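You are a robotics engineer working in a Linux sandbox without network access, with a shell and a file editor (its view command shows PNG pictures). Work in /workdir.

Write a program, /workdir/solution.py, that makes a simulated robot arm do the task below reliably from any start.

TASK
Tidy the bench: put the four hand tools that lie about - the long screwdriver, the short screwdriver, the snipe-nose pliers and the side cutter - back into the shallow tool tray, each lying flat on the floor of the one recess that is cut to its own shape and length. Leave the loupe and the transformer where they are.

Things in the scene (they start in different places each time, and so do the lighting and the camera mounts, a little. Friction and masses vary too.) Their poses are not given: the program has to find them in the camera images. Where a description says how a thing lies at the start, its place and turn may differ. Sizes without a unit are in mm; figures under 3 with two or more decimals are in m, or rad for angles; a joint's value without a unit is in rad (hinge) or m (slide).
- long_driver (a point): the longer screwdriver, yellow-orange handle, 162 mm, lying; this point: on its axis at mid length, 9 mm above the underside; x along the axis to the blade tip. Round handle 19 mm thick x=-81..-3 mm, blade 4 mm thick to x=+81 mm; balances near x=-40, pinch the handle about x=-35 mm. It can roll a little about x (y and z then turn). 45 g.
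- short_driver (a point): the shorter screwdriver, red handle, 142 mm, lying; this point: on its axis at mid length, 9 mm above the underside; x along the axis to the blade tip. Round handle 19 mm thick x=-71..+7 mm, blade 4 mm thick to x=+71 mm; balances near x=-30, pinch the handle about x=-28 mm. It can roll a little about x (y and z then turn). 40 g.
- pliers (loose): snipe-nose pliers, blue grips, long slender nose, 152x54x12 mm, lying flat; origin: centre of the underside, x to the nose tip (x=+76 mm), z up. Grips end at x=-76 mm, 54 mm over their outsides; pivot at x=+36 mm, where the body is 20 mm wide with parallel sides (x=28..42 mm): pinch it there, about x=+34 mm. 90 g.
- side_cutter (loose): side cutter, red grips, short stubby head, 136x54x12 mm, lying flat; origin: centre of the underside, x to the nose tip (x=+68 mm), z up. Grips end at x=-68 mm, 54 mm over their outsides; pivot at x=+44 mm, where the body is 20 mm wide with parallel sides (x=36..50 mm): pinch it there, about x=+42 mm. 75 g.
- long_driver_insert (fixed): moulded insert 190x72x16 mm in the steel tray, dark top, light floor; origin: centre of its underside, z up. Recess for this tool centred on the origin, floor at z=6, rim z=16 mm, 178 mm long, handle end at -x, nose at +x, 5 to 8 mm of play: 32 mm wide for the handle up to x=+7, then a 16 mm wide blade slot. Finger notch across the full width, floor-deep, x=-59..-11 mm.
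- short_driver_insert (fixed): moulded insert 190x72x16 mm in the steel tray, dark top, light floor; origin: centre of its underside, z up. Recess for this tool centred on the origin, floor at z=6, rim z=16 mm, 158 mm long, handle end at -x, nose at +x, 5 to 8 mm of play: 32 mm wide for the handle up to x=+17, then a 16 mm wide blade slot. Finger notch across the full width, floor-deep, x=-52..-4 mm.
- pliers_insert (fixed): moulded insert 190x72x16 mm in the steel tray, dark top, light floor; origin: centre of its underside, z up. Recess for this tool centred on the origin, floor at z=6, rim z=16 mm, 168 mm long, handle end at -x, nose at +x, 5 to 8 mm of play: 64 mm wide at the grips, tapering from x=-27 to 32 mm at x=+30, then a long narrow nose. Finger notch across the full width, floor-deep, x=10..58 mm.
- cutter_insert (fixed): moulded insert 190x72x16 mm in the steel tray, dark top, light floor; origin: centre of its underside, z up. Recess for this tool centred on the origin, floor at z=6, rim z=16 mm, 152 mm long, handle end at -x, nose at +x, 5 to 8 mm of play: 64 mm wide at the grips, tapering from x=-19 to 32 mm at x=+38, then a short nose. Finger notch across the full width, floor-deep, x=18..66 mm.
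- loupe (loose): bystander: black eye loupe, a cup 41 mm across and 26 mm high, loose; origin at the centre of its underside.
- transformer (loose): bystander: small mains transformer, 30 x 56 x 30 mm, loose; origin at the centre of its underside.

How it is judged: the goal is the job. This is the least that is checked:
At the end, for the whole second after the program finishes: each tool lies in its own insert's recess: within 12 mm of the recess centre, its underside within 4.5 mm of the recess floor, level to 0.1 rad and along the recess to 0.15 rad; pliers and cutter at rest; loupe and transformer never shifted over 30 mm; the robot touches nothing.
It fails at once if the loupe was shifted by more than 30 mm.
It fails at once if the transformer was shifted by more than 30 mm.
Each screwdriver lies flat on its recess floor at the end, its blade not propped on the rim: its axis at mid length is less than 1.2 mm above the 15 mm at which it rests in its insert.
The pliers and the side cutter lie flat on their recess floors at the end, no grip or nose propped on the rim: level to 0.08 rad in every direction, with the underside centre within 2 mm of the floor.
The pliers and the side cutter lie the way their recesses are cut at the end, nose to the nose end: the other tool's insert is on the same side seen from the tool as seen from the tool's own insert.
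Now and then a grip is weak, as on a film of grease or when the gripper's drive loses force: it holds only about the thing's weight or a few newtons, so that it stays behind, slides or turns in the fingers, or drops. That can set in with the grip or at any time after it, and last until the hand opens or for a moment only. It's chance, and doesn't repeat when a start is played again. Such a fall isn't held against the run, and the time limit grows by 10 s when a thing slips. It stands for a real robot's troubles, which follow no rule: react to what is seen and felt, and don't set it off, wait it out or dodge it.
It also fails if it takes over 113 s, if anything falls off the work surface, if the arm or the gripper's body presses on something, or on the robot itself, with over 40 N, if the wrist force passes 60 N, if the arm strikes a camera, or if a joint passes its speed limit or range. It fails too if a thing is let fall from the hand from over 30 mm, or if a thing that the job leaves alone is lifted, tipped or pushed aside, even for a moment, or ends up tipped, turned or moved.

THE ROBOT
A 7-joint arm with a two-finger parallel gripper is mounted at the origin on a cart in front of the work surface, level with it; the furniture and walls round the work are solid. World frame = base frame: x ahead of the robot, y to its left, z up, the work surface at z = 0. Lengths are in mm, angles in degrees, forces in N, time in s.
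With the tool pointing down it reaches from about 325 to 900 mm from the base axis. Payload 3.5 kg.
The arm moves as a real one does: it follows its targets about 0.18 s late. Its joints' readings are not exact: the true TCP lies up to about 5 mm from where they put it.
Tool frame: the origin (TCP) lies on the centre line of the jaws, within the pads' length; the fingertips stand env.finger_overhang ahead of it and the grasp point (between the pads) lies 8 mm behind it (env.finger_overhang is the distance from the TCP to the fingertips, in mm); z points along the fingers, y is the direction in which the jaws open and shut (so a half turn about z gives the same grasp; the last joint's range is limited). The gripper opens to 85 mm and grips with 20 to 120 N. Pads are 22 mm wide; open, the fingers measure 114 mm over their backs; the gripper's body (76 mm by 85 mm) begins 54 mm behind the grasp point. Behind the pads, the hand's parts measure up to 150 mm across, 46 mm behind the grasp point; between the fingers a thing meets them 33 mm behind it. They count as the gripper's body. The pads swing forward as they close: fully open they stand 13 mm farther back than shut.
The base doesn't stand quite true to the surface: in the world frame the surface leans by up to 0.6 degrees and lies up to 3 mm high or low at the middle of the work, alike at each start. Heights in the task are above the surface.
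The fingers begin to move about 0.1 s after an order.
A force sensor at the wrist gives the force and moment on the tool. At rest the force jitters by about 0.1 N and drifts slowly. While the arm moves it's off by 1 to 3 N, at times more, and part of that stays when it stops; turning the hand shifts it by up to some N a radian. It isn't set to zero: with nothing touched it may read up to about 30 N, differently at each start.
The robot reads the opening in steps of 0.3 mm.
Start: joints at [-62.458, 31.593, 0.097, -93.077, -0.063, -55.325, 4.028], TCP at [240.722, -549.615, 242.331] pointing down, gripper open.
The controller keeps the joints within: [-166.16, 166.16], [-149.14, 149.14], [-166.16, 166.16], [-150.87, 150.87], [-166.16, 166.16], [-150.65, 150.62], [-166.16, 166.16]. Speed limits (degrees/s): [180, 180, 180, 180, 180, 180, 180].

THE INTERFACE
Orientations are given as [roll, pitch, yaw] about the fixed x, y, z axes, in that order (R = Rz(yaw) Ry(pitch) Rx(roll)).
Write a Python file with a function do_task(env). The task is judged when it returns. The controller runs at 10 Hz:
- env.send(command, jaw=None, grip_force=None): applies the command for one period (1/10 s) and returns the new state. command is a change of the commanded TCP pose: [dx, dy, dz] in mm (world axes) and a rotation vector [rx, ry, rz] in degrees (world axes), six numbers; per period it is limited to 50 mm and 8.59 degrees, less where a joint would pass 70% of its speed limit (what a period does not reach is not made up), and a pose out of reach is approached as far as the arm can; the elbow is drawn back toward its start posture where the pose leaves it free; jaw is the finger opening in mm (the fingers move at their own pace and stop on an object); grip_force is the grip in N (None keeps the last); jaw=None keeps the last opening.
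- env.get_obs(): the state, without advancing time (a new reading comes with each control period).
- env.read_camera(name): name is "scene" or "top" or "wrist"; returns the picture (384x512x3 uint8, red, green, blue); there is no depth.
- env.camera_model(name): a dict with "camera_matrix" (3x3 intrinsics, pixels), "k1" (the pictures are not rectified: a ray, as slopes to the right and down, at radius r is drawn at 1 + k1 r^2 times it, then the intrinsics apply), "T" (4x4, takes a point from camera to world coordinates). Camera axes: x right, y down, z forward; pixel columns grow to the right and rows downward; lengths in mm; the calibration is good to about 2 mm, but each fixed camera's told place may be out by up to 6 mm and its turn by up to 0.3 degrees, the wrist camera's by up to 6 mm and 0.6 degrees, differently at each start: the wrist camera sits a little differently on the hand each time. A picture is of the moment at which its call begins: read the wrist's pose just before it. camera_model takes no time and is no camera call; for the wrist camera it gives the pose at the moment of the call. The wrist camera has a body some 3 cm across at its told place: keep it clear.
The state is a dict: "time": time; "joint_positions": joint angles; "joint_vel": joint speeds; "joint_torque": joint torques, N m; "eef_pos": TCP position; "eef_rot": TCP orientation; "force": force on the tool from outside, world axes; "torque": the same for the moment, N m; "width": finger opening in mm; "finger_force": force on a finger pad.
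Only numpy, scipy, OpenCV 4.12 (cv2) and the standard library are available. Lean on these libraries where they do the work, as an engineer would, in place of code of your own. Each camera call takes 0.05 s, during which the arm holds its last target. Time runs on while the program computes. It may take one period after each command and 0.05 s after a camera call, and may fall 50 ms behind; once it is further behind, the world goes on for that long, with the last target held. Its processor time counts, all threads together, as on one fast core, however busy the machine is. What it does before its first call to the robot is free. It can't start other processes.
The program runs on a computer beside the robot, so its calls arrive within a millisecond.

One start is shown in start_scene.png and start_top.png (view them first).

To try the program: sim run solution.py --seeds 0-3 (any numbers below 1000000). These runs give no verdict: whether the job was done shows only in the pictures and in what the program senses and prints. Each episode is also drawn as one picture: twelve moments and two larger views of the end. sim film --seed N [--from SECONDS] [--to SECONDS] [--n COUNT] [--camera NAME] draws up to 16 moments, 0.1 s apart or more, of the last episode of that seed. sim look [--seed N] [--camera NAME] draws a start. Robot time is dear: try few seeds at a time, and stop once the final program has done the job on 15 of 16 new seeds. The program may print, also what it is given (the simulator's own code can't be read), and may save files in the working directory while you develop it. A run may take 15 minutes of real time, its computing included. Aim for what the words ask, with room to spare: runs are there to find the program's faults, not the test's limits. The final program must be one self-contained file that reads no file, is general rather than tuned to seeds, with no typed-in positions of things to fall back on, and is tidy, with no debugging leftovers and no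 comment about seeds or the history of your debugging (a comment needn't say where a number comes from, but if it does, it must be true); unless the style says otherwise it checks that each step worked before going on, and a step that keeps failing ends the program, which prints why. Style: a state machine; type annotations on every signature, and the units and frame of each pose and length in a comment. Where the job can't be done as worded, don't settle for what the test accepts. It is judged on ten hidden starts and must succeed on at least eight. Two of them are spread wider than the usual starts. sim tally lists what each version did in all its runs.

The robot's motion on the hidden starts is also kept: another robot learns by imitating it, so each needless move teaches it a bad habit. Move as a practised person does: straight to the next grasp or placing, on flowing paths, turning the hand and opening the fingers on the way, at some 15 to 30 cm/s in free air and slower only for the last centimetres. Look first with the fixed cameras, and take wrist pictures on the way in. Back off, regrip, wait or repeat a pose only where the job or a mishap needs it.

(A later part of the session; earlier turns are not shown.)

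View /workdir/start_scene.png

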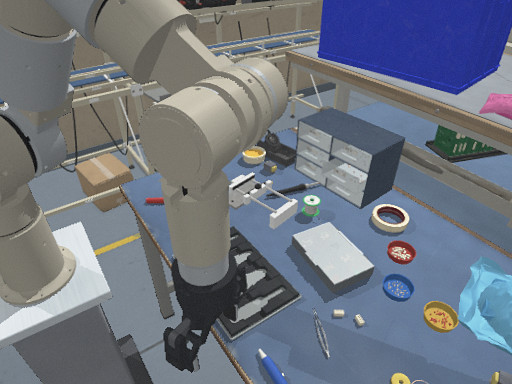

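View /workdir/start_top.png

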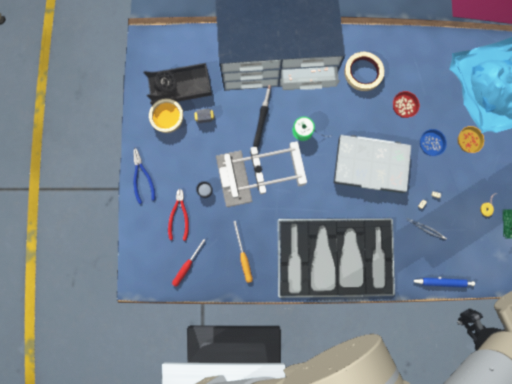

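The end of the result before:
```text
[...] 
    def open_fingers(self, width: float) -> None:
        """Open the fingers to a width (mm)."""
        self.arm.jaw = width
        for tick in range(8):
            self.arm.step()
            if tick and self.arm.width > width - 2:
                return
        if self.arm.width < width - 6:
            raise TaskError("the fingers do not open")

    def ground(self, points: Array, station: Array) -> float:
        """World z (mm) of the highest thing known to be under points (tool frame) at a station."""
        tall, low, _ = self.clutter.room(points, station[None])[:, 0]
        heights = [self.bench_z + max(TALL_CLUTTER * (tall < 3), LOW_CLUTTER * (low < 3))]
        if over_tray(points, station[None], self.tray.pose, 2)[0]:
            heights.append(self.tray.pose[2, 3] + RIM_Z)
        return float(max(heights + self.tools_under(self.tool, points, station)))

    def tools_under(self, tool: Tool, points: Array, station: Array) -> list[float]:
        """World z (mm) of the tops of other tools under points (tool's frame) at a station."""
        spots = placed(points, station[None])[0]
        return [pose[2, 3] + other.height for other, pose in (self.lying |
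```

```bash
cd /workdir && sed -n 303,350p solution.py; echo ......; sed -n '/def tools_under/,$p' solution.py; cat dev/ed.py; cat dev/harness.py; sim tally | tail -30
```

```text
        """The same view for use in the frame with the given pose (mm, the view's frame)."""
        return self._replace(pose=np.linalg.inv(frame) @ self.pose)


class Grid(NamedTuple):
    """A level raster whose rows run along the x and whose columns along the y of its pose."""
    pose: Array            # of its centre, mm, world
    span: Sequence[float]  # mm, along its x and y
    cell: float            # mm

    @property
    def shape(self) -> Array:
        return np.round(np.divide(self.span, self.cell)).astype(int)

    def points(self, cells: Array) -> Array:
        """World points (mm) of (row, column) pairs."""
        local = (cells - (self.shape - 1) / 2) * self.cell
        return local @ self.pose[:3, :2].T + self.pose[:3, 3]

    def cells(self, spots: Array) -> Array:
        """Nearest (row, column) pairs of world x, y (mm)."""
        local = (spots - self.pose[:2, 3]) @ self.pose[:2, :2] / self.cell
        return np.clip(np.rint(local + (self.shape - 1) / 2), 0, self.shape - 1).astype(int)

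    def picture(self, view: View) -> Array:
        """The view drawn on the raster; black where it shows nothing."""
        return np.nan_to_num(view.sample(self.points(np.indices(self.shape).transpose(1, 2, 0))))


def spread(*sigmas: float) -> Array:
    """Pose covariance from deviations along (mm) and about (degrees) the parent x, y, z."""
    return np.diag(np.r_[sigmas[:3], np.radians(sigmas[3:])] ** 2)


class Fit(NamedTuple):
    pose: Array           # mm, in the frame of the view
    covariance: Array     # shift (mm) and turn (rad) along the axes of that frame
    support: float = 0.0  # share of the visible edge samples that the picture bears out
    seen: float = 0.0     # share of the edge samples that are visible


def find_edges(view: View, outline: Outline, pose: Array,
               reach: float) -> tuple[Array, Array, Array, Array, Array, float]:
    """Look for each edge sample within reach (mm) of where the pose (view's frame) puts it.

    Returns the silhouette (mm, own frame), the edge points found and their outward normals
    (mm, view's frame), which samples were found, which are visible, and a pixel's size (mm).
    """
......
    def tools_under(self, tool: Tool, points: Array, station: Array) -> list[float]:
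        """World z (mm) of the tops of other tools under points (tool's frame) at a station."""
        spots = placed(points, station[None])[0]
        return [pose[2, 3] + other.height for other, pose in (self.lying | self.stowed).items()
                if other is not tool and cdist(spots, moved(pose, other.rim)[:, :2]).min() < 7]

    # Sensing.

    def find_from_top(self, view: View, tool: Tool) -> Array | None:
        """A tool's pose (mm, world) from the top view."""
        pose = detect_tool(view, tool, Grid(pose_of((*WORK_CENTRE, 8.0)), WORK_SPAN, 2.5))
        if pose is None:
            return None
        fit = fit_outline(view, tool.outline, pose, spread(3, 3, 0.5, 0.2, 0.2, 3), (4, 3))
        return fit.pose if fit.support > 0.5 else None

    def find_from_wrist(self, view: View, tool: Tool, near: Array, span: float) -> Fit | None:
        """A tool's pose (mm, world) within a square of span (mm) around a station."""
        astray = tool in self.astray
        fits = []
        for z, roll in ((8, 0), (24, 0), (18, 28), (18, -28))[:4 if astray else 1]:
            grid = Grid(pose_of((*near[:2], self.bench_z + z)), (span, span), 2.0)
            pose = detect_tool(view, tool, grid, roll)
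            if pose is not None:
                fits.append(fit_outline(view, tool.outline, pose, ASTRAY if astray else LYING,
                                        (6, 6, 4, 3, 2)))
        best = max(fits, key=lambda fit: fit.support * fit.seen, default=None)
        return best if best and best.support > 0.55 and best.seen > 0.6 else None

    def sight_tool(self, view: View) -> bool:
        """Update the pose of the tool to be grasped, if the view shows it."""
        tool, pose = self.tool, self.lying[self.tool]
        if self.sighting:
            fit = fit_outline(view, tool.outline, pose, self.sighting.covariance + DRIFT, (5, 3, 2))
            if fit.support < 0.5 or fit.seen < 0.3:
                return False
        else:
            if np.isfinite(view.sample(moved(pose, tool.rim)[None])).mean() < 0.85:
                return False
            fit = self.find_from_wrist(view, tool, station_of(pose @ pose_of((-tool.pinch, 0, 0))), 220)
            if not fit:
                return False
        self.sighting, self.lying[tool] = fit, fit.pose
        return True

    def sight_tray(self, view: View) -> None:
        """Update the tray's pose; the first full view also confirms the order of the inserts."""
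        outline = tray_outline(self.order)
        shown = np.isfinite(view.sample(moved(self.tray.pose, outline.centre)[None])).mean()
        if shown < 0.4:
            return
        prior, order = (self.tray.pose, self.tray.covariance + DRIFT), self.order
        reaches = (3, 2) if self.tray_sighted else (14, 8, 4, 2)
        confirming = shown > 0.9 and not self.order_confirmed and len(self.lying) == len(TOOLS)
        if confirming:
            fit, order = fit_tray(view, order, *prior, (14, 8, 4, 2))
        else:
            fit = fit_outline(view, outline, *prior, reaches)
        if fit.support > 0.55:
            self.tray, self.order, self.tray_sighted = fit, order, True
            self.order_confirmed |= confirming
            self.clutter.shift = (fit.pose - self.tray_from_top)[:2, 3]

    def feels_held(self) -> bool:
        return (HELD_WIDTH[0] < self.arm.width < HELD_WIDTH[1]
                and self.arm.state["finger_force"] > 0.3 * GRIP_FORCE)

    def outline_in_hand(self) -> Outline:
        """The edges of the held tool that can be trusted against what lies beneath it."""
        near_tray = over_tray(self.tool.rim, station_of(self.arm.pose)[None], self.tray.pose, 30)
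        return self.tool.handle if near_tray[0] else self.tool.outline

    def slip(self) -> float:
        """Farthest (mm) that any part of the held tool has moved in the hand since the grip."""
        change = moved(self.held, self.tool.rim) - moved(self.gripped, self.tool.rim)
        return float(np.linalg.norm(change, axis=1).max())

    def watch_load(self) -> bool:
        """Whether the tool is still fit to be placed; every other tick, sight it and the tray."""
        if not self.feels_held():
            return False
        if self.arm.ticks % 2 and not self.misses:
            return True
        view, hand = self.cameras.wrist()
        self.sight_tray(view)
        view, outline = view.within(hand), self.outline_in_hand()
        still = fit_outline(view, outline, self.held, FIXED, (2,))
        fit = fit_outline(view, outline, self.held, IN_FINGERS, (6, 4, 2, 1.5))
        if fit.support > max(still.support + 0.1, 0.6):
            self.held = fit.pose
        self.misses = self.misses + 1 if max(fit.support, still.support) < 0.45 else 0
        return self.misses < 2 and self.slip() < MAX_SLIP

    def is_seated(self, view: View, tool: Tool, slack: float) -> bool:
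        """Whether the view shows a tool lying flat within its recess's walls, give or take slack (mm)."""
        self.sight_tray(view)
        seat = self.seat(tool)
        fit = fit_outline(view, tool.handle, seat, spread(4, 3, 2, 1, 1, 2), (6, 4, 2, 2))
        x, y, z = moved(np.linalg.inv(seat) @ fit.pose, tool.rim).T
        room = np.interp(x + tool.pinch, *tool.opening.T, left=-9, right=-9) - np.abs(y)
        return bool(fit.support > 0.6 and fit.seen > 0.3 and room.min() > -slack
                    and (z - tool.rim[:, 2]).max() < 5.0)


def do_task(env: Any) -> None:
    try:
        Job(env).run()
        print("All four tools lie in their recesses.")
    except TaskError as error:
        print(f"Stopped: {error}.")
s=open('/workdir/solution.py').read()
def rep(a,b):
    global s
    assert s.count(a)>=1,a
    s=s.replace(a,b)
def between(a,b,new):
    global s
    i=s.index(a); j=s.index(b,i); s=s[:i]+new+s[j:]
def done(): open('/workdir/solution.py','w').write(s)
"""Runs solution.py unchanged, recording what it sees and decides."""
import sys,time,pickle,types,traceback,numpy as np
S=types.ModuleType('S'); sys.modules['S']=S
exec(compile(open('/workdir/solution.py').read(),'solution.py','exec'),S.__dict__)
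np.set_printoptions(precision=1,suppress=True,linewidth=170)
HOOK=None
def do_task(env):
    L=dict(ticks=[],pics=[],fits=[],states=[]); J={}
    class P:
        finger_overhang=env.finger_overhang
        get_obs=staticmethod(env.get_obs); camera_model=staticmethod(env.camera_model)
        def send(s,c,jaw=None,grip_force=None):
            if HOOK: jaw,grip_force=HOOK(J['j'],L['states'][-1][1],jaw,grip_force)
            o=env.send(c,jaw=jaw,grip_force=grip_force); L['ticks'].append((L['states'][-1][1],np.array(c),J['j'].arm.sent.copy(),o,J['j'].arm.free_force)); return o
        def read_camera(s,n):
            m=env.camera_model(n); o=env.get_obs(); im=env.read_camera(n); L['pics'].append((n,o,m,im,L['states'][-1][1])); return im
    f0=S.fit_outline
    def f(view,outline,pose,cov,reaches):
        r=f0(view,outline,pose,cov,reaches)
        name=next((t.name for t in S.TOOLS if t.outline is outline or t.handle is outline),'tray' if len(outline.centre)>100 else 'pads')
        L['fits'].append((len(L['pics'])-1,name,sys._getframe(1).f_code.co_name,tuple(r),view.pose,outline.centre+outline.normal*outline.radius[:,None])); return r
    S.fit_outline=f
    for st in S.State:
        n=st.name.lower()
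        if hasattr(S.Job,n):
            def w(self,g=getattr(S.Job,n),n=n):
                J['j']=self; L['states'].append((self.arm.state['time'],n,getattr(getattr(self,'tool',None),'name',''))); return g(self)
            setattr(S.Job,n,w)
    try: S.do_task(P())
    except BaseException: traceback.print_exc(file=sys.stdout)
    j=J['j']; print([(round(a,1),b) for a,b,c in L['states'] if b in('approach','search','set_down','inspect','shift','roll','regrip')]); print('pads',np.median(j.cameras.pad_offsets,axis=0),'max push',max((round(float(t[3]['force'][2]-t[4]),1),t[0],round(t[3]['time'],1)) for t in L['ticks']))
    last={}
    for i,name,fn,r,_,_ in L['fits']:
        if fn=='is_seated': last[name]=r
    for t in S.TOOLS:
        if t.name in last: print('  ',t.name,S.station_of(np.linalg.inv(j.seat(t))@last[t.name][0]),round(last[t.name][2],2))
    import cv2; L['pics']=[(a,b,c,cv2.imencode('.jpg',im,[1,97,cv2.IMWRITE_JPEG_SAMPLING_FACTOR,cv2.IMWRITE_JPEG_SAMPLING_FACTOR_444])[1],e) for a,b,c,im,e in L['pics']]
    fn='/workdir/data/r_%d.pkl'%int(time.time()*10%1e7); pickle.dump(L,open(fn,'wb')); print(fn)
version 1, dev/survey0.py: 1 runs, on seeds 0; peak wrist force 0 N, highest fall 0 mm, largest shift of a thing to be left alone 0 mm
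version 2, dev/survey1.py: 3 runs, on seeds 0-2; peak wrist force 1 N, highest fall 0 mm, largest shift of a thing to be left alone 0 mm
version 3, dev/survey2.py: 1 runs, on seeds 0; peak wrist force 38 N, highest fall 0 mm, largest shift of a thing to be left alone 0 mm
version 4, dev/harness.py: 1 runs, on seeds 0; peak wrist force 13 N, highest fall 0 mm, largest shift of a thing to be left alone 0 mm
version 5, dev/harness.py: 4 runs, on seeds 1-4; peak wrist force 24 N, highest fall 0 mm, largest shift of a thing to be left alone 0 mm
version 6, dev/harness.py: 6 runs, on seeds 5-10; peak wrist force 45 N, highest fall 0 mm, largest shift of a thing to be left alone 0 mm
version 7, dev/inject.py: 2 runs, on seeds 11-12; peak wrist force 26 N, highest fall 13 mm, largest shift of a thing to be left alone 0 mm
version 8, dev/inject_edge.py: 6 runs, on seeds 11-14; peak wrist force 31 N, highest fall 25 mm, largest shift of a thing to be left alone 0 mm
version 9, dev/inject_wall.py: 2 runs, on seeds 11,15; peak wrist force 20 N, highest fall 25 mm, largest shift of a thing to be left alone 0 mm
version 10, dev/inject_alarm.py: 2 runs, on seeds 16,20; peak wrist force 11 N, highest fall 2 mm, largest shift of a thing to be left alone 0 mm
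The program as it stands hasn't run.
```

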